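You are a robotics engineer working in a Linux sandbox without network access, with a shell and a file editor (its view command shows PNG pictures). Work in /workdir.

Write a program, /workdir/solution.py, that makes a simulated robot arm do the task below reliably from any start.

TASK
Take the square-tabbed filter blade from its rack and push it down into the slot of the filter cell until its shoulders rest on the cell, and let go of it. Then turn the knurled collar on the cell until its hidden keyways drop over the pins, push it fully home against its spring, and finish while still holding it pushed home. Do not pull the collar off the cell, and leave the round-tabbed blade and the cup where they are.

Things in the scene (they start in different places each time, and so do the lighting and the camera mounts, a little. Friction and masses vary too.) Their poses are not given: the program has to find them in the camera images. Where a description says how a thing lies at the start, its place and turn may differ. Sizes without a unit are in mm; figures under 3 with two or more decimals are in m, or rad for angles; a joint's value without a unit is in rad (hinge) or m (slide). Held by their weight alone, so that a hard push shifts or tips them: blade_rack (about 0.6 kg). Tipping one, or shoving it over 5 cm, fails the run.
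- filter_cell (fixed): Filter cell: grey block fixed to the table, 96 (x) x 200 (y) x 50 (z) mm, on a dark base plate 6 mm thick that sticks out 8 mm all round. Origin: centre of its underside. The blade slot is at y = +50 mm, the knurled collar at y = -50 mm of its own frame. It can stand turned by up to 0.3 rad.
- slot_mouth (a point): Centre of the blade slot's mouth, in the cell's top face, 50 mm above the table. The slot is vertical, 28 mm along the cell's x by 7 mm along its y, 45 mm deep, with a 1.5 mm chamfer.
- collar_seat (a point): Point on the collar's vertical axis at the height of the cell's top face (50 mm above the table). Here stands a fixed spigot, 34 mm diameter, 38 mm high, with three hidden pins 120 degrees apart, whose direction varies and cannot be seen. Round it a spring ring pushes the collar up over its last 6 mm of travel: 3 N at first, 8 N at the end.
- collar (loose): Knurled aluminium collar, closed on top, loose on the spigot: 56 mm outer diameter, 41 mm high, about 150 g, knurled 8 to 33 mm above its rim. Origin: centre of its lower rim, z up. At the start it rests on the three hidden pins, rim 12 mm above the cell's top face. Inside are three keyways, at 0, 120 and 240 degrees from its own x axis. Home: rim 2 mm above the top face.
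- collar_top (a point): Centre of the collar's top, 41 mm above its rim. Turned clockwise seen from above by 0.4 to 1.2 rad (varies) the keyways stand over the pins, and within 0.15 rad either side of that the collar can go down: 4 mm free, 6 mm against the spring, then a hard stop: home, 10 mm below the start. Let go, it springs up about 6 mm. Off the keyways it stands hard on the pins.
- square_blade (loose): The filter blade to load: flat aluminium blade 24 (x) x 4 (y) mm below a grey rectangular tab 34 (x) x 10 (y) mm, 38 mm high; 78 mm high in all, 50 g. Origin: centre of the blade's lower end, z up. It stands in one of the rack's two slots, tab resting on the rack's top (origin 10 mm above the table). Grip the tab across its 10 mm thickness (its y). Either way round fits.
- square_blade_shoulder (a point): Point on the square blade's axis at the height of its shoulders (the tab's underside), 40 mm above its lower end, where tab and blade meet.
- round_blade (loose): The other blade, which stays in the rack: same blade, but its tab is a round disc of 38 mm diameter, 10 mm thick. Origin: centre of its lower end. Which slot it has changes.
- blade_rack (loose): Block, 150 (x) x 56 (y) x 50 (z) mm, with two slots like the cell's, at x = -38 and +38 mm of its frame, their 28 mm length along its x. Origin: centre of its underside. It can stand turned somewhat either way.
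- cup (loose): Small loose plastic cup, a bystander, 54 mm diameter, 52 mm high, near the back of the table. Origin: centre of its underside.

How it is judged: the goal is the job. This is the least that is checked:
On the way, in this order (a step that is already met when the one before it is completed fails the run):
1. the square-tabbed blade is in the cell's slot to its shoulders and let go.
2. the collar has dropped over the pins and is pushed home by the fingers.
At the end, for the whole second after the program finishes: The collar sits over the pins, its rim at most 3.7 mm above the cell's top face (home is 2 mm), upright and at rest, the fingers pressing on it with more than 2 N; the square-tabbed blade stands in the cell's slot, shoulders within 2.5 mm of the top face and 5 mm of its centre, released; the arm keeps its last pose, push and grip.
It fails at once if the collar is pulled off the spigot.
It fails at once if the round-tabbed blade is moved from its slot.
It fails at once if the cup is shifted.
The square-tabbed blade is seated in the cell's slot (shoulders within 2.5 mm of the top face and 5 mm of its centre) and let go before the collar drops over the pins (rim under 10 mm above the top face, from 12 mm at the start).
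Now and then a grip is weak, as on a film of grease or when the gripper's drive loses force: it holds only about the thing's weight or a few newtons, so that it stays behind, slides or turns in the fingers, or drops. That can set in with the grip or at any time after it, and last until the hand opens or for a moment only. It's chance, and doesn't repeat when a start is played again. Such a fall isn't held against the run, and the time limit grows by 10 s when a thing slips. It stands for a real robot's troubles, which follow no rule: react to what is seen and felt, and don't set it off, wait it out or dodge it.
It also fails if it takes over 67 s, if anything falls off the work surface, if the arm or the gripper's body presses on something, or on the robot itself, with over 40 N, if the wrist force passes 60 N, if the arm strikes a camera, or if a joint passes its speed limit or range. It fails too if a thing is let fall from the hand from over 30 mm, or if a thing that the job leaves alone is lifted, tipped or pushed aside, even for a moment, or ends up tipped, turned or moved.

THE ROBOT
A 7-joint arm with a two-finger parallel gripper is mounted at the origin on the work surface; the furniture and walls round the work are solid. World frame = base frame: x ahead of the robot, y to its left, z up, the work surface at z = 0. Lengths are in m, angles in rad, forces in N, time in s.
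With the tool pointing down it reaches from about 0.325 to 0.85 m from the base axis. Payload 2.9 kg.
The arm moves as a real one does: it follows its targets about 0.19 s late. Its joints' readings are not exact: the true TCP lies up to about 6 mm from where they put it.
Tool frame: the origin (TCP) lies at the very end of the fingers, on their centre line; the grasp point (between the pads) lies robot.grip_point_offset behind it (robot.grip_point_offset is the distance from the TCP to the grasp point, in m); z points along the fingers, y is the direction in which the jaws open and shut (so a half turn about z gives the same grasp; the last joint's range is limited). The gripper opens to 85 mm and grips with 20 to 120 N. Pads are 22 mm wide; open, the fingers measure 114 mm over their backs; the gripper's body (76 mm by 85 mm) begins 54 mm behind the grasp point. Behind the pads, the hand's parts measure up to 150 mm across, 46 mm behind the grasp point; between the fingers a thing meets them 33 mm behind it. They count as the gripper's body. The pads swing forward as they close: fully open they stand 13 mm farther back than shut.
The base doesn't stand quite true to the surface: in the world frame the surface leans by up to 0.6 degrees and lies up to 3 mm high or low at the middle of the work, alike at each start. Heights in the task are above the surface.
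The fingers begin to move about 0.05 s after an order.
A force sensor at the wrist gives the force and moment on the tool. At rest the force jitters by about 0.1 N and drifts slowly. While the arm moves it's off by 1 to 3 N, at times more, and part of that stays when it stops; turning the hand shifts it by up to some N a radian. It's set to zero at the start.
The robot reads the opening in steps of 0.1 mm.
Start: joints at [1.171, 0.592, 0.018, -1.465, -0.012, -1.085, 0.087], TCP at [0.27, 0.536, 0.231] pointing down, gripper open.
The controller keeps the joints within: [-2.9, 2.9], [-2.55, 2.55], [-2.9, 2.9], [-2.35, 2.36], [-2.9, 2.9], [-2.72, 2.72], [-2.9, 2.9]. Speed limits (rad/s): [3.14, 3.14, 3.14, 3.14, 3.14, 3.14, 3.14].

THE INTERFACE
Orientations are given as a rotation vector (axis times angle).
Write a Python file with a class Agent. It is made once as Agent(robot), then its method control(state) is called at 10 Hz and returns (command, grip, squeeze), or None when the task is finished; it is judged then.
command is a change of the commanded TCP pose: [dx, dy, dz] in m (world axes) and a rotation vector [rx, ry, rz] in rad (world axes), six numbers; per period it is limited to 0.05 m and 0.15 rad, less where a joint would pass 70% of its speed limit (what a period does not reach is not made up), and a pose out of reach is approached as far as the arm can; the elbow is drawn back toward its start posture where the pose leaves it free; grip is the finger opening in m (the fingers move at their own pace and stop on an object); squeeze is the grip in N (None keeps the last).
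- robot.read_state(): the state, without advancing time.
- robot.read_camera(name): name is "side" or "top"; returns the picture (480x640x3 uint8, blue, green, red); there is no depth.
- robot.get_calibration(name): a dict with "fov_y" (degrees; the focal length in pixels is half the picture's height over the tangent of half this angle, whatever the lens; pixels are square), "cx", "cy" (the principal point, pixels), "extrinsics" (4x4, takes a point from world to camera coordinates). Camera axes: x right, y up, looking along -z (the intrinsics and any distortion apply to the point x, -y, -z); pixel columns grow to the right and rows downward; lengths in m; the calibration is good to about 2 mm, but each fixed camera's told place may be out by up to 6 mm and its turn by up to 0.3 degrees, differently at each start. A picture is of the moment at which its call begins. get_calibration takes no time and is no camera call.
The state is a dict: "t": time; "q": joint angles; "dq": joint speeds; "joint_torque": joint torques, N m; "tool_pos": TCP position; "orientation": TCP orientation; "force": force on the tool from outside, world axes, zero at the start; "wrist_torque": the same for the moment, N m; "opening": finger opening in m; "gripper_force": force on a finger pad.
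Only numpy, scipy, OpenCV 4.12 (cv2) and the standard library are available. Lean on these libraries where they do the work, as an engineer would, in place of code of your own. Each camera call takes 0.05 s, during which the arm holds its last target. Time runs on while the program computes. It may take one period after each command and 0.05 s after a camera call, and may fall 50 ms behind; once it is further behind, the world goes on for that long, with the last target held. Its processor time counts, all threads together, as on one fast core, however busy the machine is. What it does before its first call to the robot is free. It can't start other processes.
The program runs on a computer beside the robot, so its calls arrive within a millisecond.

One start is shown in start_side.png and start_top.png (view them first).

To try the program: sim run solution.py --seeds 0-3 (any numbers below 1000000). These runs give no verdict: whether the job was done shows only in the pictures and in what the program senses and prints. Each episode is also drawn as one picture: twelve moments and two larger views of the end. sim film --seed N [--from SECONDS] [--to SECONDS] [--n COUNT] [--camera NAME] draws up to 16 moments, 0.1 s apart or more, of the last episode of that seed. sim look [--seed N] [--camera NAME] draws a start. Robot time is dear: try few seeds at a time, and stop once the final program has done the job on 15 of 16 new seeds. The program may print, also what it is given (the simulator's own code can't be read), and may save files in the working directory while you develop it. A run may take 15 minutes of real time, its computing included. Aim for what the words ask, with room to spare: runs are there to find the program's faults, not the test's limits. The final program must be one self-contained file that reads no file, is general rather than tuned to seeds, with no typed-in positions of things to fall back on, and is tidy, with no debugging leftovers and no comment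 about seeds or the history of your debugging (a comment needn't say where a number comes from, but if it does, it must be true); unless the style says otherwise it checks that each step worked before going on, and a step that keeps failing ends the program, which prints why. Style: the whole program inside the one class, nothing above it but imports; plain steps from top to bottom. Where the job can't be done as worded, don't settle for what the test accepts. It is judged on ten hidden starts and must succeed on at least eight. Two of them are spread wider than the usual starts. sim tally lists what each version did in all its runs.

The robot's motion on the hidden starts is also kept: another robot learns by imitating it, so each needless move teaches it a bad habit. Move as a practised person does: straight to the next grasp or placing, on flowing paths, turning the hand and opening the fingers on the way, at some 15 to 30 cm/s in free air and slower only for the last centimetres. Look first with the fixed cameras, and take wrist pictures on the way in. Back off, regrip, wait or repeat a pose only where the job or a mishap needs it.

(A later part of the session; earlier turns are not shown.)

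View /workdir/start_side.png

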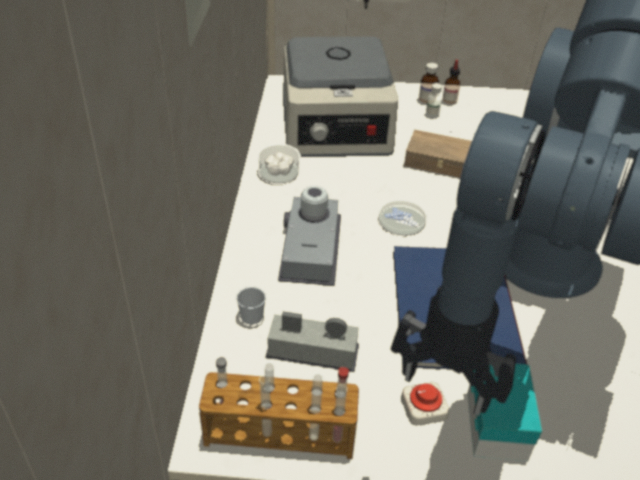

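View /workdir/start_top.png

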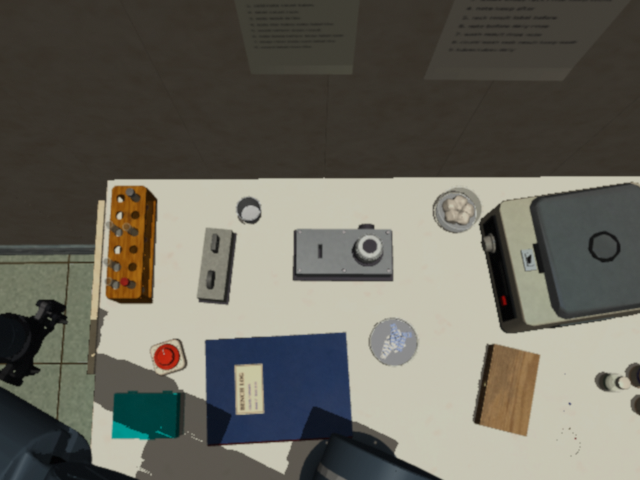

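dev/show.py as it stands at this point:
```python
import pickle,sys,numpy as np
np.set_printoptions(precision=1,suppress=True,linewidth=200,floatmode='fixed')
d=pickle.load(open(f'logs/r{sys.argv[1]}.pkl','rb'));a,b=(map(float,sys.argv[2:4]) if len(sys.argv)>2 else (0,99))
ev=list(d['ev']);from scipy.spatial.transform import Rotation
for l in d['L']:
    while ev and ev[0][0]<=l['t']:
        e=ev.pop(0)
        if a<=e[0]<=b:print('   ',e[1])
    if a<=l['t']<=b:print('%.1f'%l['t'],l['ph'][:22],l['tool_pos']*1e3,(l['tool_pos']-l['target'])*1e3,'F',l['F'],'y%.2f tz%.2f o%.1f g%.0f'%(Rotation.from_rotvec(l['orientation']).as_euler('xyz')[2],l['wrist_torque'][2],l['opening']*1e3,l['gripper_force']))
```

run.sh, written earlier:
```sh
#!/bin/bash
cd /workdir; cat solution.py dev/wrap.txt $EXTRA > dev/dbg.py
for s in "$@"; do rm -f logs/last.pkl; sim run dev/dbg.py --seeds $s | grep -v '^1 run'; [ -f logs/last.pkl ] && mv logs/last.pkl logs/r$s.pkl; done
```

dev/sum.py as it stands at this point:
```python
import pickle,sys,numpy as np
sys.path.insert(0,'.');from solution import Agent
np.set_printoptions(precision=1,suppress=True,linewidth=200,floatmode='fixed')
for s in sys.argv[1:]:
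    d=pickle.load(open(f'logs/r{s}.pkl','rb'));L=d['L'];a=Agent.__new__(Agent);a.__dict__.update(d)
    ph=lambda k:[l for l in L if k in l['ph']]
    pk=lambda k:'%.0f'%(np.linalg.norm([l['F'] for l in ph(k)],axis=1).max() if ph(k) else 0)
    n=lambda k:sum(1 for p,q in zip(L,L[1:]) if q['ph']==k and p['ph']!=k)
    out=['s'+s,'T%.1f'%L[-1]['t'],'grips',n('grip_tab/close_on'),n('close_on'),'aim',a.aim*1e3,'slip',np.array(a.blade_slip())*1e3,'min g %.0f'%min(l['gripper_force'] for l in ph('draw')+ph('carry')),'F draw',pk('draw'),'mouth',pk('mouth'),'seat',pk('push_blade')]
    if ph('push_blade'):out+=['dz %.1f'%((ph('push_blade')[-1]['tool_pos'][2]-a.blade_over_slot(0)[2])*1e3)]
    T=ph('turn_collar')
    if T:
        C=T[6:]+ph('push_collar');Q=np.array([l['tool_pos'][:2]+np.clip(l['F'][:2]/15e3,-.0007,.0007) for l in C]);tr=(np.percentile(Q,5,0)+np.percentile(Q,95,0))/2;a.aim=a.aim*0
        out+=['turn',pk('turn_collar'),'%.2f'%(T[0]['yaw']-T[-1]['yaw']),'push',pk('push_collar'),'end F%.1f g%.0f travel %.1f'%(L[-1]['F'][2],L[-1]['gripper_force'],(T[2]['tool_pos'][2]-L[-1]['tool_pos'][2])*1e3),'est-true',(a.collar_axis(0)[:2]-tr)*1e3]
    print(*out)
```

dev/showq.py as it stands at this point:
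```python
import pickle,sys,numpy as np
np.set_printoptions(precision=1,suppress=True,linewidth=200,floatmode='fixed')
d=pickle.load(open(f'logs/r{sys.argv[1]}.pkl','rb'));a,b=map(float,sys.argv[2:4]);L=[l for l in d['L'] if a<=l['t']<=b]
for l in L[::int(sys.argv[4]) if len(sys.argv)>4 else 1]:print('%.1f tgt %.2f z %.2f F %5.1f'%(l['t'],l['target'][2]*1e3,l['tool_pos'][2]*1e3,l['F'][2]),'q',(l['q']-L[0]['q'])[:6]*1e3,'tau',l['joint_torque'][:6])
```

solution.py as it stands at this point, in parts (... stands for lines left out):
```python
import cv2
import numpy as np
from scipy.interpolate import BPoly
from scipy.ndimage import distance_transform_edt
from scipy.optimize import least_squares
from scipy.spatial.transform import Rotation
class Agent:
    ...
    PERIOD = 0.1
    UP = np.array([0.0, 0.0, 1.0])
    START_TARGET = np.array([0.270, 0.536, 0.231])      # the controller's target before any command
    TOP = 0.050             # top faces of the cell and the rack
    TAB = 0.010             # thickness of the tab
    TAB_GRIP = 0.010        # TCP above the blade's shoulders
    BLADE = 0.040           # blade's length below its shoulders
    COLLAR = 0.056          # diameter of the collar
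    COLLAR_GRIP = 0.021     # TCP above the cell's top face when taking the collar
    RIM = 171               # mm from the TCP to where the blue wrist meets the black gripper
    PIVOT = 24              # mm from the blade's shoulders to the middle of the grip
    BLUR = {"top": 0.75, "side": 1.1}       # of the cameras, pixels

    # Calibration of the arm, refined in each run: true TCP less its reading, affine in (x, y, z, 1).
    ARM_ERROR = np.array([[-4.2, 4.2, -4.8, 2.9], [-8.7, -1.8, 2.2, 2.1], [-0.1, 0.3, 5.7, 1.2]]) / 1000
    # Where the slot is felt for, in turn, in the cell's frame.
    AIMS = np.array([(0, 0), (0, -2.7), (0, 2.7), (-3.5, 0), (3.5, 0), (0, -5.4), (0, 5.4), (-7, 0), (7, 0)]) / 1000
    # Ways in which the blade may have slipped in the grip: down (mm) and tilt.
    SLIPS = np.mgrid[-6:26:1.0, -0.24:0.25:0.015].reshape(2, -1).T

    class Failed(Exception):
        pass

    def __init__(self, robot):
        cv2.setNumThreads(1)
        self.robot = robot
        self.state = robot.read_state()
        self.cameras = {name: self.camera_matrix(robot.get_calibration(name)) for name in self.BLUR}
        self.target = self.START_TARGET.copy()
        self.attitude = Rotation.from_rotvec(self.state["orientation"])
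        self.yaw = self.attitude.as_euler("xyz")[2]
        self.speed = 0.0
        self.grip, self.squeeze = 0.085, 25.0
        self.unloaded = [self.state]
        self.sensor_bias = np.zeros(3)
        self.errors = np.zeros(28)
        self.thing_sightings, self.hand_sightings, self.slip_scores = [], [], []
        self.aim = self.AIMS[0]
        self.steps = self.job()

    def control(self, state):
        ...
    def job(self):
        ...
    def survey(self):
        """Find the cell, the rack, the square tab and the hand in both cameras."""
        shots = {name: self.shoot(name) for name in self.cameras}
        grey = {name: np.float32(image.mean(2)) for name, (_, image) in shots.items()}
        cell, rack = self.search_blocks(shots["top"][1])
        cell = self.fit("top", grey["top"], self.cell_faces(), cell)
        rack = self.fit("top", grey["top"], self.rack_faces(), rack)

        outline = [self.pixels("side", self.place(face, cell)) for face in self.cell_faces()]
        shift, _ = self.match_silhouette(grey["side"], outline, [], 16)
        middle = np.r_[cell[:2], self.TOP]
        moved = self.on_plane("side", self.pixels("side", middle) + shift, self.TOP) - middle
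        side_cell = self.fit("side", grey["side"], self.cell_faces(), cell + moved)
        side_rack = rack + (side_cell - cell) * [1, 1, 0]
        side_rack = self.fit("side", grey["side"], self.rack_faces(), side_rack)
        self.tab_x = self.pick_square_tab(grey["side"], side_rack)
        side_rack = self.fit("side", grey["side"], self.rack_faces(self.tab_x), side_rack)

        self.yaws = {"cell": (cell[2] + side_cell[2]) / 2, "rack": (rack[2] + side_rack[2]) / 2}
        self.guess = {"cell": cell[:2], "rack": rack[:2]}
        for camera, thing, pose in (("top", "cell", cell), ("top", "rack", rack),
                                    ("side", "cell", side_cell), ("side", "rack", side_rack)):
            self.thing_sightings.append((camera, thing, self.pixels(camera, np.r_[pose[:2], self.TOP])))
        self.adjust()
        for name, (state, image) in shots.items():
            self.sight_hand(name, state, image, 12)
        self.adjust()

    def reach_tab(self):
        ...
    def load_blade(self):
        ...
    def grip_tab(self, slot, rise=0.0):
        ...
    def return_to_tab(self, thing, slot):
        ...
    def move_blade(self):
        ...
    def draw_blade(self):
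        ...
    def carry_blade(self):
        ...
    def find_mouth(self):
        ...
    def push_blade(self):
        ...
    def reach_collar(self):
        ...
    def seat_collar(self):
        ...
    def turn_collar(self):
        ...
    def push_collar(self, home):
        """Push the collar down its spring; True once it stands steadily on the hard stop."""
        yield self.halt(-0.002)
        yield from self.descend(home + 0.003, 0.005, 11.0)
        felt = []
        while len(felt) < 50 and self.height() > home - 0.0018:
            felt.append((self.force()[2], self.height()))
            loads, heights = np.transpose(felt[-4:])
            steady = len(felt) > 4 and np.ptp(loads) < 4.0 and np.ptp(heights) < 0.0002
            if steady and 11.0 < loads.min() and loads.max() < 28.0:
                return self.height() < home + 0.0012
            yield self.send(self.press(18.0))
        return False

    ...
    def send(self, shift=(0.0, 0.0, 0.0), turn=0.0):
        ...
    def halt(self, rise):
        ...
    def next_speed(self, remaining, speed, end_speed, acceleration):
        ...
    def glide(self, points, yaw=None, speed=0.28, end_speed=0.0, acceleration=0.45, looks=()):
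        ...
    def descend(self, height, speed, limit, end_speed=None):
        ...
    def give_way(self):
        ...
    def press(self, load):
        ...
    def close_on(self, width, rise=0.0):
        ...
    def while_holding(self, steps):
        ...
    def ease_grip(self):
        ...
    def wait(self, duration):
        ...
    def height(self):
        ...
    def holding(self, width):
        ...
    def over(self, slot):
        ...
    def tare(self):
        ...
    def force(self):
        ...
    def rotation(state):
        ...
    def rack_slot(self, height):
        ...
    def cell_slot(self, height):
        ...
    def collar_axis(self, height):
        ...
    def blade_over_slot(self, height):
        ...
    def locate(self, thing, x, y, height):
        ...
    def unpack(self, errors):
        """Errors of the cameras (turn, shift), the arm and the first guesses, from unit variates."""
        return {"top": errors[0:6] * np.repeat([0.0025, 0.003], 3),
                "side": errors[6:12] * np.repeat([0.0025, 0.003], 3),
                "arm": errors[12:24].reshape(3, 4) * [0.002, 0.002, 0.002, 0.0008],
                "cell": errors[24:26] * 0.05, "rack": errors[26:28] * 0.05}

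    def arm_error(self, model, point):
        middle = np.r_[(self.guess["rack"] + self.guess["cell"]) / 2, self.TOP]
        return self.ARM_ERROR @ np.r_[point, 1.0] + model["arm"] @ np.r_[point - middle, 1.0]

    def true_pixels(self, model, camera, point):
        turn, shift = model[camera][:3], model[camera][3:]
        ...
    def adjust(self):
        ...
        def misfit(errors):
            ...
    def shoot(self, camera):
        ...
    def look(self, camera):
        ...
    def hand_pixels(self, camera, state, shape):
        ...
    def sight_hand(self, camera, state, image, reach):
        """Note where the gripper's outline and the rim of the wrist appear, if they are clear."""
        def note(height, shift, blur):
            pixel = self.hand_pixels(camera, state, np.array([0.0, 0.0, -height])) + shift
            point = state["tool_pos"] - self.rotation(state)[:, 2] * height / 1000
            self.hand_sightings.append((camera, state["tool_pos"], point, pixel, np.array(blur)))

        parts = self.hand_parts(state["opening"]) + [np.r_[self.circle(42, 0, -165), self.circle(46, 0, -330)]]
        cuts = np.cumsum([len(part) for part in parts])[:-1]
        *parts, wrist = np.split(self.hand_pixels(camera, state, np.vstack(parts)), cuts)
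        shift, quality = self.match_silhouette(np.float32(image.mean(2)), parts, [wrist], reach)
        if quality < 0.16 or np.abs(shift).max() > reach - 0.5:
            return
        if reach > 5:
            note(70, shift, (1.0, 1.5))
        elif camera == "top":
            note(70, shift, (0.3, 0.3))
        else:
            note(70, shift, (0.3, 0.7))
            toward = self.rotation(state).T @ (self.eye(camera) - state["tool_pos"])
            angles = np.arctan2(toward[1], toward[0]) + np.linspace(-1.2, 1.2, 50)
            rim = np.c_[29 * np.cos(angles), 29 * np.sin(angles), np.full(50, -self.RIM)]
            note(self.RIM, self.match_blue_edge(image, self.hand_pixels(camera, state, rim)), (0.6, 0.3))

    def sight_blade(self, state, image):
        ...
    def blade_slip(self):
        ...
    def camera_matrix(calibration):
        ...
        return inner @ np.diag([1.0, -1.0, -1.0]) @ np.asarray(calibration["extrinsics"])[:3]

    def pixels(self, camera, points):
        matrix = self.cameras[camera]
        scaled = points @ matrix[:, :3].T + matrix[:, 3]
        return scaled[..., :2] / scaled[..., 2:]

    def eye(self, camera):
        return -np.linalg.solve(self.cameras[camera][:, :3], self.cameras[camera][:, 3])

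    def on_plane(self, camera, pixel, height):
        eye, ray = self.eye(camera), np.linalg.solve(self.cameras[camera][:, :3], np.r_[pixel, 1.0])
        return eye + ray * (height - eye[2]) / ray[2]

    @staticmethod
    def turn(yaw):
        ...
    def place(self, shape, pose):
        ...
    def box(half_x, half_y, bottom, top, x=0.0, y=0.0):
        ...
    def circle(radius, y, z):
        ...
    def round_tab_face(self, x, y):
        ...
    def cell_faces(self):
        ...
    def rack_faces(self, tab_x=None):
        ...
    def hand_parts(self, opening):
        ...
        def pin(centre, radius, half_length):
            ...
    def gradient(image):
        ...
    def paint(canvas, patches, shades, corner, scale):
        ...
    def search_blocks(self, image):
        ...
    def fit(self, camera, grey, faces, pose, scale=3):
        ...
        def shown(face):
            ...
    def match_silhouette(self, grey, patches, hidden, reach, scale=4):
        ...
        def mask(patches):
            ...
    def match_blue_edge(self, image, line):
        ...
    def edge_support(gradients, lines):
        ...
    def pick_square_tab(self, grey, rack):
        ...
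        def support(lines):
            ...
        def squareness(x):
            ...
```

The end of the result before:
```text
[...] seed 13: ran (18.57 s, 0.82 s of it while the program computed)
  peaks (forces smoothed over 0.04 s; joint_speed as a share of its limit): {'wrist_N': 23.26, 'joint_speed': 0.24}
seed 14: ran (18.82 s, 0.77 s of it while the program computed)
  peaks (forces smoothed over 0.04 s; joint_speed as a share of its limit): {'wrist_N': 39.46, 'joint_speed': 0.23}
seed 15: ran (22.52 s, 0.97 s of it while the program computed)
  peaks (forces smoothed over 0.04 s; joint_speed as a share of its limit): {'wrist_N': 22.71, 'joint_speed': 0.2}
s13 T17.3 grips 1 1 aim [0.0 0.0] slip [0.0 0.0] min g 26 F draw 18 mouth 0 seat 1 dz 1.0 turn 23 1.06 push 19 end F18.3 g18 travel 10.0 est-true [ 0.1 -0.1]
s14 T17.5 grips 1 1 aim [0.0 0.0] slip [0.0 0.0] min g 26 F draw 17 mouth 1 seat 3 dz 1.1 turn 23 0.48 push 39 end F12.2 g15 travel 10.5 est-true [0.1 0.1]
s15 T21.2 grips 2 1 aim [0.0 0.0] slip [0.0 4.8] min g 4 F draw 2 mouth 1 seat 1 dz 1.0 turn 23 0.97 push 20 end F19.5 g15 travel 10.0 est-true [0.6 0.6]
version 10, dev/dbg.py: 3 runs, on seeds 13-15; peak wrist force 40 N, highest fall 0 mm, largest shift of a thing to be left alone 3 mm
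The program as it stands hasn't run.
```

```bash
cd /workdir && python dev/show.py 15 3.5 14.5 | cut -c1-125; python dev/show.py 14 13.8 20 | cut -c1-125
```

```text
3.6 grip_tab/glide [371.1 300.4  63.7] [-0.4  0.1  3.2] F [ 1.2 -1.6 -0.0] y0.19 tz-0.06 o29.9 g0
3.7 grip_tab/glide [370.8 300.6  62.4] [-0.6  0.4  2.9] F [ 1.0 -1.5  0.0] y0.19 tz-0.07 o24.1 g0
3.8 grip_tab/glide [370.8 300.8  61.6] [-0.7  0.6  3.1] F [ 1.0 -1.7  0.1] y0.19 tz-0.06 o18.0 g0
3.9 grip_tab/glide [371.3 300.6  60.7] [-0.2  0.3  3.2] F [ 1.4 -1.5  0.3] y0.19 tz-0.06 o18.0 g0
4.0 grip_tab/close_on [371.3 300.4  59.6] [-0.1  0.1 -2.9] F [0.0 0.0 0.0] y0.19 tz-0.07 o18.0 g0
4.1 grip_tab/close_on [371.3 300.2  58.6] [-0.2 -0.1 -3.9] F [-0.1  0.1 -0.5] y0.19 tz-0.06 o12.1 g0
4.2 draw_blade/glide [371.6 299.9  58.7] [-0.2 -0.6 -5.2] F [-0.1  0.0 -0.6] y0.19 tz-0.06 o9.6 g26
4.3 draw_blade/glide [371.9 299.8  58.8] [-0.3 -1.2 -8.1] F [-0.3  0.4 -0.5] y0.19 tz-0.06 o9.6 g26
4.4 draw_blade/glide [372.2 299.7  58.9] [ -0.6  -1.6 -12.4] F [-0.3  0.1 -1.2] y0.19 tz-0.06 o9.6 g26
4.5 draw_blade/glide [371.5 299.3  61.8] [ -1.6  -2.4 -15.5] F [-0.1  0.2 -0.9] y0.19 tz-0.06 o9.6 g26
4.6 draw_blade/glide [370.8 298.9  66.3] [ -2.5  -2.9 -19.2] F [ 0.1  0.3 -1.0] y0.19 tz-0.06 o9.6 g26
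4.7 draw_blade [369.9 298.3  71.6] [-3.4 -3.5 -2.0] F [ 0.3  0.2 -0.6] y0.19 tz-0.07 o9.8 g11
4.8 draw_blade/descend [370.2 299.2  78.2] [-3.0 -2.6  5.6] F [ 0.1  0.1 -0.6] y0.19 tz-0.06 o9.9 g4
4.9 draw_blade/descend [372.3 301.1  80.4] [-0.9 -0.7  8.8] F [ 1.1  0.6 -0.2] y0.19 tz-0.06 o9.4 g32
5.0 draw_blade/descend [372.2 301.0  80.0] [-1.1 -0.8  9.4] F [ 0.1 -0.1  0.4] y0.19 tz-0.07 o9.4 g32
5.1 draw_blade/descend [373.2 301.9  77.0] [-0.1  0.2  7.5] F [-0.3 -1.1 -0.4] y0.19 tz-0.07 o9.4 g32
5.2 draw_blade/descend [373.6 302.5  74.2] [0.4 0.7 5.6] F [-0.6 -0.6 -0.2] y0.19 tz-0.08 o9.4 g32
5.3 draw_blade/descend [373.9 302.7  72.0] [0.6 0.9 4.4] F [-1.4 -0.8 -0.4] y0.19 tz-0.07 o9.4 g32
5.4 draw_blade/descend [374.7 303.2  70.6] [1.4 1.4 4.1] F [-1.4 -0.8 -0.3] y0.19 tz-0.08 o9.4 g32
5.5 draw_blade/descend [375.3 303.7  69.7] [2.1 1.9 4.1] F [-1.1 -0.8 -0.3] y0.19 tz-0.07 o9.4 g32
5.6 draw_blade/descend [375.2 303.4  68.5] [1.9 1.7 3.9] F [ 0.0  0.1 -0.9] y0.19 tz-0.07 o9.4 g32
5.7 draw_blade/descend [374.3 302.5  67.1] [1.0 0.7 3.5] F [ 0.1  0.1 -0.8] y0.19 tz-0.06 o9.4 g32
5.8 draw_blade/descend [373.9 302.1  65.9] [0.6 0.4 3.3] F [ 0.0  0.2 -0.8] y0.19 tz-0.06 o9.4 g32
5.9 draw_blade/descend [373.7 301.9  64.8] [0.4 0.2 3.2] F [-0.0  0.1 -0.6] y0.19 tz-0.06 o9.4 g32
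6.0 return_to_tab [373.5 301.8  63.7] [ 0.3  0.0 -2.0] F [-0.8  0.6  5.4] y0.19 tz-0.07 o9.4 g33
6.1 return_to_tab/wait [373.6 301.8  63.0] [ 0.4  0.0 -2.7] F [-0.0  0.4 -0.3] y0.19 tz-0.06 o15.3 g0
6.2 return_to_tab/wait [373.7 301.6  63.1] [ 0.4 -0.1 -2.6] F [0.2 0.1 0.3] y0.19 tz-0.06 o30.2 g0
6.3 return_to_tab/wait [373.6 301.2  62.8] [ 0.3 -0.5 -2.9] F [-0.3 -0.2 -0.1] y0.19 tz-0.06 o35.0 g0
6.4 return_to_tab/glide [374.0 301.4  63.1] [ 1.5  0.3 -2.6] F [ 0.1 -0.0 -0.1] y0.19 tz-0.05 o35.0 g0
6.5 return_to_tab/glide [373.9 301.6  62.9] [ 2.1  1.1 -2.7] F [ 0.1 -0.2 -0.2] y0.19 tz-0.07 o35.0 g0
6.6 return_to_tab/glide [372.9 301.7  63.1] [ 1.4  1.5 -2.5] F [ 0.0  0.2 -0.2] y0.19 tz-0.08 o35.0 g0
6.7 return_to_tab/wait [372.6 300.5  64.3] [ 1.1  0.2 -1.3] F [-0.0 -0.2 -0.1] y0.19 tz-0.06 o35.0 g0
6.8 return_to_tab/wait [372.4 300.2  65.4] [ 0.9 -0.1 -0.2] F [-0.1  0.3 -0.2] y0.19 tz-0.07 o35.0 g0
6.9 return_to_tab/wait [372.4 299.9  65.9] [ 0.9 -0.4  0.3] F [ 0.1 -0.1 -0.1] y0.19 tz-0.07 o35.0 g0
7.0 return_to_tab/descend [371.9 300.4  65.8] [0.4 0.2 1.7] F [-0.1  0.4 -0.1] y0.19 tz-0.07 o35.0 g0
7.1 return_to_tab/descend [371.7 300.4  65.7] [0.3 0.1 3.1] F [ 0.2  0.3 -0.2] y0.19 tz-0.07 o35.0 g0
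7.2 return_to_tab/descend [371.5 300.2  65.5] [ 0.0 -0.1  4.4] F [ 0.3 -0.0 -0.3] y0.19 tz-0.08 o35.0 g0
7.3 grip_tab/glide [371.1 300.0  65.3] [-0.4 -0.2  5.2] F [ 0.1 -0.2  0.0] y0.19 tz-0.06 o35.0 g0
7.4 grip_tab/glide [370.6 299.9  65.0] [-0.8 -0.4  5.9] F [ 0.0 -0.1 -0.4] y0.19 tz-0.08 o29.0 g0
7.5 grip_tab/glide [370.2 299.8  64.7] [-1.2 -0.5  6.6] F [-0.4 -0.2 -0.1] y0.19 tz-0.07 o18.1 g0
7.6 grip_tab/glide [371.7 300.8  63.6] [0.2 0.5 6.1] F [ 0.4  0.2 -0.1] y0.19 tz-0.07 o18.0 g0
7.7 grip_tab/close_on [371.4 300.4  61.0] [-0.1  0.1 -1.5] F [0.0 0.0 0.0] y0.19 tz-0.07 o18.0 g0
7.8 grip_tab/close_on [371.0 299.9  59.0] [-0.4 -0.4 -3.5] F [-0.3  0.8  0.6] y0.19 tz-0.06 o12.1 g1
7.9 draw_blade/glide [371.2 299.9  59.2] [-0.6 -0.6 -4.8] F [-0.2  0.6 -0.2] y0.19 tz-0.07 o9.6 g27
8.0 draw_blade/glide [371.3 299.7  59.1] [-1.0 -1.2 -7.8] F [-0.2  0.5 -0.6] y0.19 tz-0.07 o9.6 g27
8.1 draw_blade/glide [371.5 299.7  59.1] [ -1.3  -1.6 -12.2] F [-0.1  1.1 -0.5] y0.19 tz-0.08 o9.6 g27
8.2 draw_blade/glide [370.1 298.6  60.8] [ -3.1  -3.1 -16.5] F [-0.1  0.6 -0.5] y0.19 tz-0.05 o9.6 g27
8.3 draw_blade/glide [369.3 298.2  65.1] [ -4.0  -3.5 -20.5] F [ 0.8  0.9 -0.8] y0.19 tz-0.04 o9.6 g27
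8.4 draw_blade/glide [369.5 299.0  71.0] [ -3.2  -2.3 -21.5] F [-0.2 -0.4 -0.8] y0.19 tz-0.07 o9.6 g27
8.5 draw_blade/glide [371.6 300.5  78.7] [ -0.6  -0.3 -20.8] F [ 0.3  0.4 -0.4] y0.19 tz-0.07 o9.6 g27
8.6 draw_blade/glide [373.1 299.2  86.9] [  1.7  -1.0 -20.6] F [-0.7 -0.7 -1.1] y0.19 tz-0.06 o9.6 g27
8.7 draw_blade/glide [372.9 299.7  94.4] [  1.4  -0.5 -24.6] F [-0.1  0.1 -0.5] y0.19 tz-0.07 o9.6 g27
8.8 draw_blade/glide [372.2 299.9 102.0] [  0.7  -0.4 -25.5] F [ 0.2 -0.0 -1.0] y0.19 tz-0.09 o9.6 g27
8.9 carry_blade/glide [371.4 299.7 111.1] [ -2.9  12.5 -29.3] F [-0.5 -0.4 -0.3] y0.19 tz-0.06 o9.6 g27
9.0 carry_blade/glide [371.6 300.0 121.3] [ -7.5  35.1 -26.5] F [-0.0  0.6 -0.6] y0.19 tz-0.06 o9.6 g27
9.1 carry_blade/glide [371.6 295.7 131.6] [-13.3  57.7 -21.7] F [ 0.3  0.9 -0.9] y0.18 tz-0.06 o9.6 g27
9.2 carry_blade/glide [378.4 285.4 143.8] [-12.4  74.4 -13.4] F [-0.2  2.0  0.5] y0.16 tz-0.06 o9.6 g27
9.3 carry_blade/glide [386.4 261.2 152.4] [-10.2  77.5  -7.6] F [0.3 0.1 0.5] y0.13 tz-0.07 o9.6 g27
9.4 carry_blade/glide [391.7 233.9 157.5] [-10.8  77.5  -4.4] F [-0.3  0.3 -0.6] y0.09 tz-0.08 o9.6 g27
9.5 carry_blade/glide [397.8 207.0 161.4] [-10.6  77.9  -1.8] F [-0.2  0.4 -0.6] y0.05 tz-0.08 o9.6 g27
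9.6 carry_blade/glide [403.9 179.6 164.2] [-10.6  77.8   0.4] F [-0.5 -0.3 -1.0] y0.01 tz-0.07 o9.6 g27
9.7 carry_blade/glide [409.8 152.0 166.1] [-10.5  77.6   2.4] F [ 0.0  0.2 -0.8] y-0.02 tz-0.07 o9.6 g27
9.8 carry_blade/glide [415.7 124.5 167.2] [-10.5  77.4   4.5] F [ 0.8 -0.6 -0.4] y-0.06 tz-0.09 o9.6 g27
    slip [0. 0.] this [2.   0.08]
9.9 carry_blade/glide [421.6  96.9 167.8] [-10.3  75.9   6.9] F [ 1.2 -0.0 -0.5] y-0.10 tz-0.09 o9.6 g27
10.1 carry_blade/glide [428.1  49.7 168.5] [-8.6 50.7 10.4] F [-0.2  0.6  0.1] y-0.17 tz-0.08 o9.6 g27
10.2 carry_blade/glide [428.8  36.6 166.8] [-11.8  55.6  12.2] F [-0.8  0.2  0.2] y-0.19 tz-0.10 o9.6 g27
10.3 carry_blade/glide [432.8  16.8 164.4] [-10.7  49.3  14.3] F [-0.2  0.5 -0.7] y-0.21 tz-0.09 o9.6 g27
10.4 carry_blade/glide [436.3  -3.7 161.5] [-9.1 37.6 17.3] F [ 0.4 -0.1 -0.2] y-0.24 tz-0.10 o9.6 g27
10.5 carry_blade/glide [437.6 -22.6 158.1] [-8.2 20.8 19.1] F [ 0.2 -0.3 -0.2] y-0.26 tz-0.09 o9.6 g27
    slip [0.     0.0058] this [0.  0.1]
10.6 carry_blade/glide [437.1 -36.4 153.7] [-7.1  6.7 21.5] F [-0.3 -0.4 -0.5] y-0.27 tz-0.09 o9.6 g27
10.9 carry_blade/glide [443.4 -43.3 140.9] [ 0.8 -0.6 15.5] F [-0.1  0.0 -0.4] y-0.27 tz-0.10 o9.6 g27
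    slip [0.001  0.0049] this [1.   0.09]
11.0 carry_blade/glide [447.0 -43.3 138.4] [ 5.8 -0.8 18.6] F [ 0.3  0.5 -0.2] y-0.27 tz-0.09 o9.6 g27
11.3 carry_blade/glide [443.9 -42.9 126.4] [ 3.8 -0.6 11.1] F [ 0.4  0.2 -0.3] y-0.27 tz-0.09 o9.6 g27
    slip [0.     0.0048] this [-2.    0.09]
11.4 carry_blade/glide [443.8 -42.9 124.1] [ 3.4 -0.8 12.8] F [ 0.7 -0.5 -0.1] y-0.27 tz-0.09 o9.6 g27
11.6 carry_blade/glide [440.2 -42.5 115.8] [-0.4 -0.5  7.9] F [ 0.3  0.1 -0.3] y-0.27 tz-0.10 o9.6 g27
11.7 carry_blade/glide [441.0 -42.5 114.2] [ 0.2 -0.6  8.7] F [ 0.4 -0.2 -0.1] y-0.27 tz-0.09 o9.6 g27
11.8 carry_blade/glide [441.0 -42.2 111.0] [ 0.2 -0.4  6.9] F [ 0.3  0.1 -0.3] y-0.27 tz-0.10 o9.6 g27
11.9 find_mouth/descend [440.7 -42.1 107.7] [-0.2 -0.3  4.6] F [0.0 0.0 0.0] y-0.27 tz-0.09 o9.6 g27
12.0 find_mouth/descend [440.6 -42.0 105.4] [-0.2 -0.1  3.3] F [-0.0  0.2  0.3] y-0.27 tz-0.09 o9.6 g27
12.1 find_mouth/descend [440.7 -41.7 104.1] [-0.1  0.1  3.0] F [ 0.1 -0.2  0.3] y-0.27 tz-0.09 o9.6 g27
12.2 find_mouth/descend [440.9 -41.5 103.1] [0.0 0.3 3.0] F [ 0.2 -0.1  0.4] y-0.27 tz-0.11 o9.6 g27
12.3 find_mouth/descend [440.9 -41.3 102.2] [0.1 0.5 3.1] F [-0.0  0.1  0.6] y-0.27 tz-0.10 o9.6 g27
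12.4 find_mouth/descend [440.9 -41.1 101.1] [0.0 0.7 3.0] F [0.4 0.1 0.8] y-0.28 tz-0.10 o9.6 g27
12.5 find_mouth/descend [440.8 -41.2 100.0] [-0.0  0.6  2.9] F [ 0.2 -0.1  0.3] y-0.28 tz-0.09 o9.6 g27
12.6 find_mouth/descend [440.9 -41.6  99.1] [0.0 0.2 3.0] F [0.1 0.0 0.5] y-0.27 tz-0.10 o9.6 g27
12.7 find_mouth/descend [440.9 -41.8  98.1] [0.0 0.1 3.0] F [0.6 0.0 0.4] y-0.27 tz-0.09 o9.6 g27
12.8 find_mouth/descend [440.9 -41.9  97.1] [ 0.0 -0.0  3.0] F [0.5 0.1 0.1] y-0.27 tz-0.10 o9.6 g27
12.9 find_mouth/descend [440.9 -41.9  96.1] [ 0.0 -0.1  3.0] F [ 0.4 -0.2  0.1] y-0.27 tz-0.09 o9.6 g27
13.0 find_mouth/descend [440.9 -42.0  95.1] [ 0.0 -0.1  3.0] F [0.1 0.1 0.6] y-0.27 tz-0.10 o9.6 g27
13.1 push_blade/descend [440.9 -42.0  94.1] [ 0.0 -0.2  4.5] F [0.0 0.1 0.3] y-0.27 tz-0.10 o9.6 g27
13.2 push_blade/descend [440.9 -42.0  93.1] [ 0.1 -0.2  7.5] F [0.5 0.0 0.8] y-0.27 tz-0.09 o9.6 g27
13.3 push_blade/descend [441.1 -42.0  91.6] [ 0.3 -0.2 10.5] F [ 0.3 -0.1  0.5] y-0.27 tz-0.09 o9.8 g9
13.4 push_blade/descend [441.2 -42.1  88.7] [ 0.4 -0.2 12.1] F [0.3 0.0 0.4] y-0.27 tz-0.10 o9.8 g9
13.5 push_blade/descend [441.1 -42.3  84.6] [ 0.2 -0.4 12.5] F [ 0.1  0.3 -0.1] y-0.27 tz-0.09 o9.8 g9
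13.6 push_blade/descend [440.9 -42.5  80.1] [ 0.1 -0.7 12.2] F [0.2 0.0 0.7] y-0.27 tz-0.10 o9.8 g9
13.7 push_blade/descend [440.9 -42.8  75.6] [ 0.1 -1.0 10.7] F [0.5 0.1 0.0] y-0.27 tz-0.10 o9.8 g9
13.8 push_blade/descend [441.0 -43.1  71.4] [ 0.1 -1.2  8.2] F [ 0.6 -0.3  0.3] y-0.27 tz-0.10 o9.8 g9
13.9 push_blade/descend [440.8 -42.6  67.6] [-0.1 -0.7  5.4] F [0.0 0.5 0.2] y-0.27 tz-0.10 o9.8 g9
14.0 push_blade/descend [440.7 -42.4  65.0] [-0.1 -0.6  3.8] F [0.2 0.2 0.0] y-0.27 tz-0.10 o9.8 g9
14.1 push_blade/descend [440.8 -42.3  63.4] [ 0.0 -0.4  3.3] F [0.2 0.1 0.1] y-0.27 tz-0.09 o9.8 g9
14.2 push_blade/descend [441.0 -42.2  62.4] [ 0.2 -0.3  3.3] F [0.1 0.0 0.4] y-0.27 tz-0.10 o9.8 g9
14.3 push_blade/descend [441.1 -42.1  61.4] [ 0.3 -0.3  3.3] F [ 0.5 -0.1  0.2] y-0.27 tz-0.10 o9.8 g9
14.4 push_blade/descend [441.0 -42.1  60.4] [ 0.2 -0.2  3.2] F [0.3 0.1 0.3] y-0.27 tz-0.10 o9.8 g9
13.8 turn_collar [532.2 -31.6  70.0] [-0.7 -1.1 -1.3] F [-1.5  2.5 22.7] y0.08 tz0.11 o55.7 g16
13.9 turn_collar [532.6 -31.7  69.9] [-0.3 -1.2 -1.5] F [-2.4  2.3 22.6] y0.04 tz0.12 o55.7 g16
14.0 turn_collar [533.2 -31.8  69.9] [ 0.4 -1.4 -1.7] F [-2.8  2.3 21.0] y-0.01 tz0.10 o55.7 g16
14.1 turn_collar [533.2 -31.8  69.8] [ 0.4 -1.4 -1.8] F [ 0.0  1.0 15.7] y-0.05 tz0.07 o55.7 g15
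14.2 turn_collar [533.0 -31.8  69.6] [ 0.2 -1.4 -2.0] F [ 0.6  0.4 12.2] y-0.10 tz0.06 o55.7 g15
14.3 turn_collar [532.5 -31.8  69.4] [-0.3 -1.4 -2.1] F [0.3 0.1 9.3] y-0.14 tz0.05 o55.7 g15
14.4 turn_collar [532.0 -31.5  68.9] [-0.8 -1.1 -2.3] F [ 1.3  0.1 -1.1] y-0.19 tz-0.01 o55.7 g14
14.5 push_collar [531.8 -31.0  68.1] [-1.0 -0.7  2.0] F [ 1.0  0.1 -1.5] y-0.23 tz0.01 o55.7 g14
14.6 push_collar/descend [531.8 -31.3  68.3] [-1.0 -0.9  2.7] F [ 2.1  0.4 -2.0] y-0.25 tz0.02 o55.7 g14
14.7 push_collar/descend [531.8 -31.3  67.8] [-1.0 -0.9  2.6] F [ 1.2 -0.3 -1.0] y-0.26 tz0.01 o55.7 g14
14.8 push_collar/descend [531.7 -31.2  66.3] [-1.2 -0.8  1.7] F [3.4 0.9 2.0] y-0.27 tz0.01 o55.7 g14
14.9 push_collar/descend [531.7 -31.3  66.0] [-1.3 -0.9  1.9] F [3.9 0.9 2.4] y-0.27 tz0.04 o55.7 g14
15.0 push_collar/descend [531.7 -31.5  66.1] [-1.4 -1.2  2.5] F [3.1 1.7 2.4] y-0.27 tz0.02 o55.7 g14
15.1 push_collar/descend [531.7 -30.9  65.6] [-1.4 -0.6  2.5] F [ 1.5 -1.3  2.6] y-0.27 tz-0.00 o55.7 g14
15.2 push_collar/descend [532.9 -29.4  65.1] [-0.2  1.0  2.5] F [-0.6 -3.0  2.9] y-0.27 tz-0.00 o55.7 g14
15.3 push_collar [533.0 -29.4  64.6] [0.1 1.2 2.3] F [-5.0 -6.1  4.3] y-0.26 tz0.00 o55.7 g14
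15.4 push_collar [533.4 -29.6  64.3] [0.7 1.2 2.2] F [-6.0 -6.3  4.0] y-0.27 tz-0.00 o55.7 g14
15.5 push_collar [533.7 -29.7  63.9] [1.1 1.3 2.1] F [-4.8 -5.7  5.4] y-0.27 tz0.01 o55.7 g14
15.6 push_collar [533.7 -29.7  63.2] [1.2 1.4 1.7] F [-4.1 -5.0  5.5] y-0.27 tz0.02 o55.7 g14
15.7 push_collar [533.6 -29.7  62.7] [1.3 1.6 1.4] F [-3.8 -4.4  5.7] y-0.26 tz0.02 o55.7 g14
15.8 push_collar [533.6 -29.7  62.2] [1.4 1.7 1.1] F [-3.4 -3.6  6.0] y-0.26 tz0.01 o55.7 g14
15.9 push_collar [533.6 -29.7  61.7] [1.5 1.8 0.9] F [-2.6 -3.3  6.0] y-0.26 tz0.01 o55.7 g14
16.0 push_collar [533.6 -29.7  61.3] [1.5 1.8 0.7] F [-2.3 -3.0  6.5] y-0.26 tz-0.00 o55.7 g14
16.1 push_collar [533.6 -29.8  60.8] [1.6 1.9 0.5] F [-2.0 -2.5  6.6] y-0.26 tz0.01 o55.7 g14
16.2 push_collar [533.6 -29.8  60.4] [1.6 2.0 0.3] F [-1.7 -2.1  7.1] y-0.26 tz0.00 o55.7 g14
16.3 push_collar [533.6 -29.8  60.3] [1.6 2.0 0.2] F [-2.5 -1.1 12.2] y-0.26 tz0.00 o55.7 g15
16.4 push_collar [533.6 -29.8  60.2] [1.7 2.0 0.1] F [-3.6  0.2 19.6] y-0.26 tz0.00 o55.7 g15
16.5 push_collar [533.6 -29.8  60.1] [ 1.9  1.9 -0.1] F [-4.1  1.1 24.8] y-0.26 tz0.02 o55.7 g16
16.6 push_collar [533.7 -29.8  60.0] [ 2.0  1.8 -0.5] F [-3.8  1.6 27.9] y-0.26 tz0.03 o55.7 g16
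16.7 push_collar [533.7 -29.8  59.9] [ 2.2  1.8 -0.9] F [-4.1  1.4 27.5] y-0.26 tz-0.00 o55.7 g16
16.8 push_collar [533.7 -29.8  59.8] [ 2.3  1.7 -1.5] F [-3.8  2.1 32.4] y-0.26 tz-0.00 o55.7 g17
16.9 push_collar [533.7 -29.9  59.7] [ 2.4  1.6 -2.5] F [-3.8  2.9 38.8] y-0.26 tz-0.02 o55.8 g17
17.0 push_collar [533.7 -29.9  59.6] [ 2.5  1.5 -3.4] F [-3.2  3.0 37.9] y-0.26 tz-0.02 o55.8 g17
17.1 push_collar [533.7 -29.8  59.7] [ 2.5  1.5 -3.5] F [ 0.0  0.7 24.8] y-0.26 tz-0.01 o55.7 g16
17.2 push_collar [533.7 -29.8  59.8] [ 2.4  1.6 -3.3] F [ 2.8 -1.1 14.3] y-0.26 tz-0.01 o55.7 g15
17.3 push_collar [533.3 -29.7  59.8] [ 2.0  1.7 -3.2] F [ 2.1 -1.1 11.4] y-0.26 tz-0.00 o55.7 g15
17.4 push_collar [533.1 -29.6  59.8] [ 1.8  1.8 -3.1] F [ 2.2 -0.9 11.2] y-0.26 tz-0.00 o55.7 g15
17.5  [533.1 -29.6  59.8] [ 1.8  1.8 -3.1] F [ 2.2 -0.8 12.2] y-0.26 tz-0.00 o55.7 g15
```

```bash
cd /workdir && python - <<'E'
w=open('dev/wrap.txt').read()
w=w.replace("        if c is not None: c=s.fault(c)\n","""        if c is not None: c=s.fault(c)
        elif sum(l['ph']=='' for l in s.L)<12: c=(np.zeros(6),s.grip,s.squeeze)
""")
open('dev/wrap.txt','w').write(w)
t=open('dev/sum.py').read()
t=t.replace("    print(*out)","    H=[l for l in L if l['ph']==''];out+=['hold',np.array([l['F'][2] for l in H[::3]]),'%.2f'%(np.ptp([l['tool_pos'][2] for l in H])*1e3)]\n    print(*out)")
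open('dev/sum.py','w').write(t)
base='''
    def fault(s,c):
        f=s.__dict__.setdefault('flt',{});ph=s.phase();st=s.state;z=st['tool_pos'][2]
        for name,cond,dur,g in %s:
            if cond and name not in f: f[name]=st['t'];print('inject',name,round(st['t'],1))
            if name in f and st['t']<f[name]+dur and s.grip<g: return c[0],g,c[2]
        return c
'''
open('dev/f1.txt','w').write(base%"[('stay',ph.startswith('draw') and z>.066,.6,.0106),('inslot',ph.startswith('push_blade') and z<.09,.4,.0106),('push',ph=='push_collar',3,.0562)]")
open('dev/f2.txt','w').write(base%"[('mouth',ph.startswith('carry') and s.over(s.cell_slot) and z<.118,.3,.0106),('turn',ph=='turn_collar' and s.yaws['cell']-s.yaw>.25,4,.0562)]")
E
EXTRA=dev/f1.txt dev/run.sh 16 | grep -v drawn; EXTRA=dev/f2.txt dev/run.sh 17 | grep -v drawn; python dev/sum.py 16 17; cat > dev/ph.py <<'E'
import pickle,sys,numpy as np,itertools
np.set_printoptions(precision=1,suppress=True,linewidth=200,floatmode='fixed')
L=pickle.load(open(f'logs/r{sys.argv[1]}.pkl','rb'))['L']
for k,g in itertools.groupby(L,lambda l:l['ph']):
    g=list(g);print('%.1f %-24s z %.1f>%.1f Fmax %.0f o%.1f g%.0f yaw %.2f'%(g[0]['t'],k,g[0]['tool_pos'][2]*1e3,g[-1]['tool_pos'][2]*1e3,max(np.linalg.norm(l['F']) for l in g),g[-1]['opening']*1e3,g[-1]['gripper_force'],g[-1]['yaw']))
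E
python dev/ph.py 16; echo; python dev/ph.py 17
```

```text
seed 16: ran (32.48 s, 0.53 s of it while the program computed)
  peaks (forces smoothed over 0.04 s; joint_speed as a share of its limit): {'wrist_N': 38.24, 'joint_speed': 0.14}
  printed:
    inject stay 4.8
    inject inslot 15.3
    inject push 22.9
seed 17: ran (30.32 s, 0.77 s of it while the program computed)
  peaks (forces smoothed over 0.04 s; joint_speed as a share of its limit): {'wrist_N': 42.48, 'joint_speed': 0.23}
  printed:
    inject mouth 7.6
    inject turn 15.6
s16 T31.2 grips 3 2 aim [0.0 0.0] slip [0.0 0.0] min g 0 F draw 4 mouth 1 seat 1 dz 29.7 turn 23 0.70 push 26 end F36.3 g37 travel 6.5 est-true [-0.1 -0.3] hold [ 6.8 27.0 30.3 33.5 36.3] 5.89
s17 T29.0 grips 2 2 aim [0.0 0.0] slip [0.0 0.0] min g 0 F draw 7 mouth 0 seat 0 turn 23 0.82 push 41 end F18.0 g29 travel 11.0 est-true [ 0.2 -0.5] hold [ 8.2 18.6 17.6 16.6 18.0] 1.39
0.0 reach_tab/glide          z 230.9>66.4 Fmax 3 o29.9 g0 yaw 0.46
3.7 grip_tab/glide           z 64.3>61.3 Fmax 3 o18.0 g0 yaw 0.46
4.1 grip_tab/close_on        z 60.2>59.1 Fmax 0 o12.1 g0 yaw 0.46
4.3 draw_blade/glide         z 59.1>102.3 Fmax 4 o10.6 g0 yaw 0.46
5.3 carry_blade/glide        z 111.4>121.7 Fmax 1 o10.6 g0 yaw 0.36
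5.5 return_to_tab            z 132.1>132.1 Fmax 1 o4.6 g0 yaw 0.36
5.6 return_to_tab/wait       z 145.9>142.1 Fmax 3 o34.5 g0 yaw 0.36
5.9 return_to_tab/glide      z 139.9>100.4 Fmax 1 o35.0 g0 yaw 0.46
7.0 return_to_tab/wait       z 99.2>98.3 Fmax 0 o35.0 g0 yaw 0.46
7.3 return_to_tab/descend    z 98.2>66.1 Fmax 1 o35.0 g0 yaw 0.46
9.7 grip_tab/glide           z 64.6>60.7 Fmax 1 o18.0 g0 yaw 0.46
10.1 grip_tab/close_on        z 59.8>58.9 Fmax 0 o12.1 g0 yaw 0.46
10.3 draw_blade/glide         z 59.1>102.4 Fmax 2 o9.6 g27 yaw 0.46
11.3 carry_blade/glide        z 111.4>110.5 Fmax 3 o9.6 g27 yaw -0.09
13.8 find_mouth/descend       z 107.2>94.8 Fmax 1 o9.6 g27 yaw -0.09
15.0 push_blade/descend       z 93.8>88.3 Fmax 1 o9.8 g10 yaw -0.09
15.4 return_to_tab            z 84.2>84.2 Fmax 1 o10.6 g0 yaw -0.09
15.5 return_to_tab/wait       z 79.8>79.4 Fmax 1 o35.0 g0 yaw -0.09
15.8 return_to_tab/glide      z 81.8>81.8 Fmax 1 o35.0 g0 yaw -0.09
15.9 return_to_tab/wait       z 84.0>85.9 Fmax 1 o35.0 g0 yaw -0.09
16.2 return_to_tab/descend    z 85.9>64.9 Fmax 1 o35.0 g0 yaw -0.09
17.9 grip_tab/glide           z 63.4>60.6 Fmax 1 o18.1 g0 yaw -0.09
18.2 grip_tab/close_on        z 59.5>58.7 Fmax 0 o12.1 g0 yaw -0.09
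18.4                          z 58.6>58.6 Fmax 7 o9.6 g27 yaw -0.09
18.5 reach_collar/glide       z 58.3>72.2 Fmax 2 o64.0 g0 yaw -0.09
20.8 close_on                 z 71.0>69.9 Fmax 0 o58.2 g0 yaw -0.09
21.0 turn_collar              z 69.8>68.6 Fmax 23 o55.7 g13 yaw -0.80
22.9 push_collar              z 68.0>68.0 Fmax 3 o55.7 g13 yaw -0.80
23.0 push_collar/descend      z 67.7>63.3 Fmax 5 o56.2 g2 yaw -0.80
23.8 push_collar              z 62.4>57.8 Fmax 4 o56.2 g1 yaw -0.80
25.6                          z 57.5>57.5 Fmax 2 o56.2 g1 yaw -0.80
25.7 glide                    z 57.1>66.2 Fmax 0 o68.0 g0 yaw -0.80
26.3 wait                     z 67.5>68.9 Fmax 0 o68.0 g0 yaw -0.80
26.9 close_on                 z 69.0>69.0 Fmax 0 o62.1 g0 yaw -0.80
27.1 turn_collar              z 69.2>68.1 Fmax 3 o55.3 g33 yaw -0.80
27.9 push_collar              z 67.9>63.4 Fmax 26 o55.3 g36 yaw -0.80
30.2                          z 63.3>63.3 Fmax 37 o55.3 g37 yaw -0.80

0.0 reach_tab/glide          z 230.9>66.9 Fmax 4 o29.9 g0 yaw -0.27
3.6 grip_tab/glide           z 64.7>61.8 Fmax 3 o18.0 g0 yaw -0.27
4.0 grip_tab/close_on        z 60.6>59.6 Fmax 0 o12.1 g0 yaw -0.27
4.2 draw_blade/glide         z 59.5>102.2 Fmax 7 o9.5 g27 yaw -0.27
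5.2 carry_blade/glide        z 111.7>111.3 Fmax 2 o10.6 g0 yaw -0.08
7.9 find_mouth/descend       z 108.2>108.2 Fmax 0 o10.6 g0 yaw -0.08
8.0 return_to_tab            z 106.3>106.3 Fmax 1 o4.6 g0 yaw -0.08
8.1 return_to_tab/wait       z 105.3>105.3 Fmax 1 o34.5 g0 yaw -0.08
8.4 return_to_tab/glide      z 105.4>104.1 Fmax 1 o35.0 g0 yaw -0.08
8.9 return_to_tab/wait       z 101.3>98.5 Fmax 1 o35.0 g0 yaw -0.08
9.2 return_to_tab/descend    z 98.5>66.7 Fmax 1 o35.0 g0 yaw -0.08
11.6 grip_tab/glide           z 65.2>61.3 Fmax 1 o18.0 g0 yaw -0.08
12.0 grip_tab/close_on        z 60.4>59.5 Fmax 0 o12.1 g0 yaw -0.08
12.2                          z 59.4>59.4 Fmax 8 o9.6 g27 yaw -0.08
12.3 reach_collar/glide       z 59.0>72.9 Fmax 2 o64.0 g0 yaw -0.08
14.6 close_on                 z 71.7>70.6 Fmax 0 o58.2 g0 yaw -0.08
14.8 turn_collar              z 70.5>70.3 Fmax 23 o55.7 g14 yaw -0.34
15.7 push_collar              z 69.1>69.1 Fmax 1 o56.2 g0 yaw -0.34
15.8 push_collar/descend      z 68.2>66.0 Fmax 4 o56.2 g2 yaw -0.34
16.6 push_collar              z 65.6>58.8 Fmax 10 o56.3 g3 yaw -0.34
19.6                          z 58.2>58.2 Fmax 5 o56.2 g3 yaw -0.34
19.7 glide                    z 57.5>65.1 Fmax 1 o68.0 g0 yaw -0.34
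20.3 wait                     z 67.3>69.1 Fmax 1 o68.0 g0 yaw -0.34
20.9 close_on                 z 69.2>69.4 Fmax 0 o62.1 g0 yaw -0.34
21.1 turn_collar              z 69.6>68.3 Fmax 17 o55.5 g28 yaw -0.90
24.7 push_collar              z 67.7>67.7 Fmax 4 o55.5 g27 yaw -0.90
24.8 push_collar/descend      z 67.5>64.9 Fmax 6 o55.5 g28 yaw -0.90
25.5 push_collar              z 63.9>59.5 Fmax 41 o55.5 g29 yaw -0.90
28.0                          z 59.5>59.5 Fmax 19 o55.5 g29 yaw -0.90
```

```bash
cd /workdir && python - <<'E'
import pickle,sys,numpy as np,time,cv2,cProfile,pstats
sys.path.insert(0,'.');from solution import Agent
cv2.setNumThreads(1)
for s in (13,14,15):
    d=pickle.load(open(f'logs/r{s}.pkl','rb'));t=np.array([l['t'] for l in d['L']]);print(t[0],np.diff(t)[np.diff(t)>.11].round(2))
a=Agent.__new__(Agent);a.__dict__.update(d);n,st,im=a.pics[-2]
for f in (lambda:a.sight_hand(n,st,im,5),a.adjust,lambda:a.sight_blade(st,im),lambda:a.blade_over_slot(0)):
    t=time.process_time();f();print('%.3f'%(time.process_time()-t))
E
```

```text
0.0 [0.72 0.15 0.15 0.15 0.15 0.15 0.23 0.22 0.23 0.23]
0.0 [0.66 0.15 0.15 0.15 0.15 0.15 0.23 0.22 0.24 0.22]
0.0 [0.69 0.15 0.15 0.15 0.15 0.2  0.25 0.26 0.28 0.25]
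0.028
0.163
0.029
0.000
```

```bash
cd /workdir && python - <<'E'
s=open('solution.py').read()
def rep(a,b):
    global s
    assert s.count(a)==1,(s.count(a),a)
    s=s.replace(a,b)
def between(a,b,new):
    global s
    i=s.index(a);j=s.index(b,i);s=s[:i]+new+s[j:]
between("    def arm_error","    def shoot",'''    def arm_error(self, model, points):
        middle = np.r_[(self.guess["rack"] + self.guess["cell"]) / 2, self.TOP]
        affine = lambda matrix, points: points @ matrix[:, :3].T + matrix[:, 3]
        return affine(self.ARM_ERROR, points) + affine(model["arm"], points - middle)

    def true_pixels(self, model, camera, points):
        turn, shift = model[camera][:3], model[camera][3:]
        return self.pixels(camera, points + (points - self.eyes[camera]) @ np.cross(turn, np.eye(3)) + shift)

    def adjust(self):
        """Bundle adjustment of all errors to the sightings so far."""
        hands = {camera: [np.array(column) for column in zip(*sightings)]
                 for camera, sightings in self.hand_sightings.items() if sightings}

        def misfit(errors):
            model, out = self.unpack(errors), []
            blocks = np.array([[*(xy + model[thing]), self.TOP] for thing, xy in self.guess.items()])
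            for camera, pixels in self.block_sightings.items():
                out.append((self.true_pixels(model, camera, blocks) - pixels) / 0.35)
            for camera, (tools, points, pixels, doubts) in hands.items():
                out.append((self.true_pixels(model, camera, points + self.arm_error(model, tools)) - pixels) / doubts)
            return np.r_[2 * np.arcsinh(np.vstack(out).ravel() / 2), errors]

        self.errors = least_squares(misfit, self.errors, ftol=1e-3, max_nfev=8).x

''')
between('        for camera, thing, pose in (("top", "cell"','        self.adjust()','''        for camera, poses in (("top", (cell, rack)), ("side", (side_cell, side_rack))):
            self.block_sightings[camera] = self.pixels(camera, np.array([[x, y, self.TOP] for x, y, _ in poses]))
''')
rep('''        self.thing_sightings, self.hand_sightings, self.slip_scores = [], [], []
''','''        self.block_sightings, self.hand_sightings, self.slip_scores = {}, {"top": [], "side": []}, []
''')
rep('''        self.target = self.START''','''        self.eyes = {name: -np.linalg.solve(matrix[:, :3], matrix[:, 3]) for name, matrix in self.cameras.items()}
        self.target = self.START''')
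between("    def eye(self","    def on_plane","")
import re
s=re.sub(r'self\.eye\(("side"|camera)\)',r'self.eyes[\1]',s)
rep("def note(height, shift, blur):","def note(height, shift, doubt):")
rep('self.hand_sightings.append((camera, state["tool_pos"], point, pixel, np.array(blur)))','self.hand_sightings[camera].append((state["tool_pos"], point, pixel, doubt))')
rep("np.mgrid[-6:26:1.0,","np.mgrid[-4:26:1.0,")
rep("np.ptp(loads) < 4.0","np.ptp(loads) < 2.5")
rep("11.0 < loads.min() and loads.max() < 28.0","11.0 < loads.min() and loads.max() < 25.0")
open('solution.py','w').write(s)
w=open('dev/wrap.txt').read()
w=w.replace("elif sum(l['ph']=='' for l in s.L)<12:","elif sum(l['ph']=='hold' for l in s.L)<11:").replace("        names=[];g=s.steps\n","        names=[];g=s.steps\n        if g.gi_frame is None: return 'hold'\n")
open('dev/wrap.txt','w').write(w)
t=open('dev/sum.py').read().replace("l['ph']=='']","l['ph']=='hold']");open('dev/sum.py','w').write(t)
E
sed -n '/---- camera geometry/,$p' solution.py | awk 'length>120'; dev/run.sh 18 19 20 21| grep -v drawn; python dev/sum.py 18 19 20 21;  python - <<'E'
import pickle,numpy as np
for s in (18,19):
    d=pickle.load(open(f'/workdir/logs/r{s}.pkl','rb'));t=np.array([l['t'] for l in d['L']]);print(t[0],np.diff(t)[np.diff(t)>.11].round(2))
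E
```

```text
        corners = np.array([[x + i * half_x, y + j * half_y, z] for i in (-1, 1) for j in (-1, 1) for z in (bottom, top)])
                + [ring(33, 50), np.r_[ring(28, 62), ring(28, 98)], np.r_[ring(28, 98), ring(23, 103)], ring(13.5, 103)])
            flat, colour = cv2.split(cv2.warpPerspective(layers, warp, size, flags=cv2.INTER_LINEAR | cv2.WARP_INVERSE_MAP))
            return len(face) > 24 or np.cross(points[1] - points[0], points[2] - points[1]) @ (self.eyes[camera] - points[0]) > 0
                shades = np.linalg.solve(mix.T * weights @ mix + 0.05 * np.eye(len(faces)), mix.T * weights @ wanted + 3)
            misfit = lambda pose: np.float64(shrink(self.paint(backdrop.copy(), patches(pose), shades, low, scale)) - seen)[region]
        slopes = np.array([cv2.remap(gradient, spots.reshape(len(spots), -1, 2), None, cv2.INTER_LINEAR).reshape(spots.shape)
seed 18: ran (19.1 s, 0.45 s of it while the program computed)
  peaks (forces smoothed over 0.04 s; joint_speed as a share of its limit): {'wrist_N': 23.17, 'joint_speed': 0.28}
seed 19: ran (19.78 s, 0.43 s of it while the program computed)
  peaks (forces smoothed over 0.04 s; joint_speed as a share of its limit): {'wrist_N': 33.29, 'joint_speed': 0.13}
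seed 20: ran (20.07 s, 0.42 s of it while the program computed)
  peaks (forces smoothed over 0.04 s; joint_speed as a share of its limit): {'wrist_N': 32.84, 'joint_speed': 0.15}
seed 21: ran (20.22 s, 0.57 s of it while the program computed)
  peaks (forces smoothed over 0.04 s; joint_speed as a share of its limit): {'wrist_N': 23.1, 'joint_speed': 0.15}
s18 T17.8 grips 1 1 aim [0.0 0.0] slip [0.0 0.0] min g 28 F draw 9 mouth 1 seat 4 dz 1.0 turn 21 0.79 push 23 end F18.5 g16 travel 10.1 est-true [0.2 2.0] hold [18.7 18.4 18.5 18.5] 0.01
s19 T18.5 grips 1 1 aim [0.0 0.0] slip [0.0 0.0] min g 27 F draw 11 mouth 0 seat 1 dz -0.1 turn 22 0.70 push 34 end F18.5 g15 travel 10.7 est-true [0.4 0.9] hold [19.2 18.6 18.6 18.8] 0.01
s20 T18.8 grips 1 1 aim [0.0 0.0] slip [0.0 0.0] min g 26 F draw 8 mouth 1 seat 2 dz 1.0 turn 24 0.48 push 35 end F18.2 g16 travel 10.9 est-true [ 0.2 -0.3] hold [18.6 19.7 18.5 17.6] 0.02
s21 T18.9 grips 1 1 aim [0.0 0.0] slip [0.0 0.0] min g 26 F draw 18 mouth 1 seat 1 dz -0.1 turn 23 0.97 push 19 end F17.8 g14 travel 10.0 est-true [-0.2  0.3] hold [18.5 17.7 17.7 17.7] 0.01
0.0 [0.65 0.15 0.15 0.15 0.15 0.15 0.15 0.15 0.15 0.15]
0.0 [0.63 0.15 0.15 0.15 0.15 0.15 0.15 0.15 0.15 0.15]
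```

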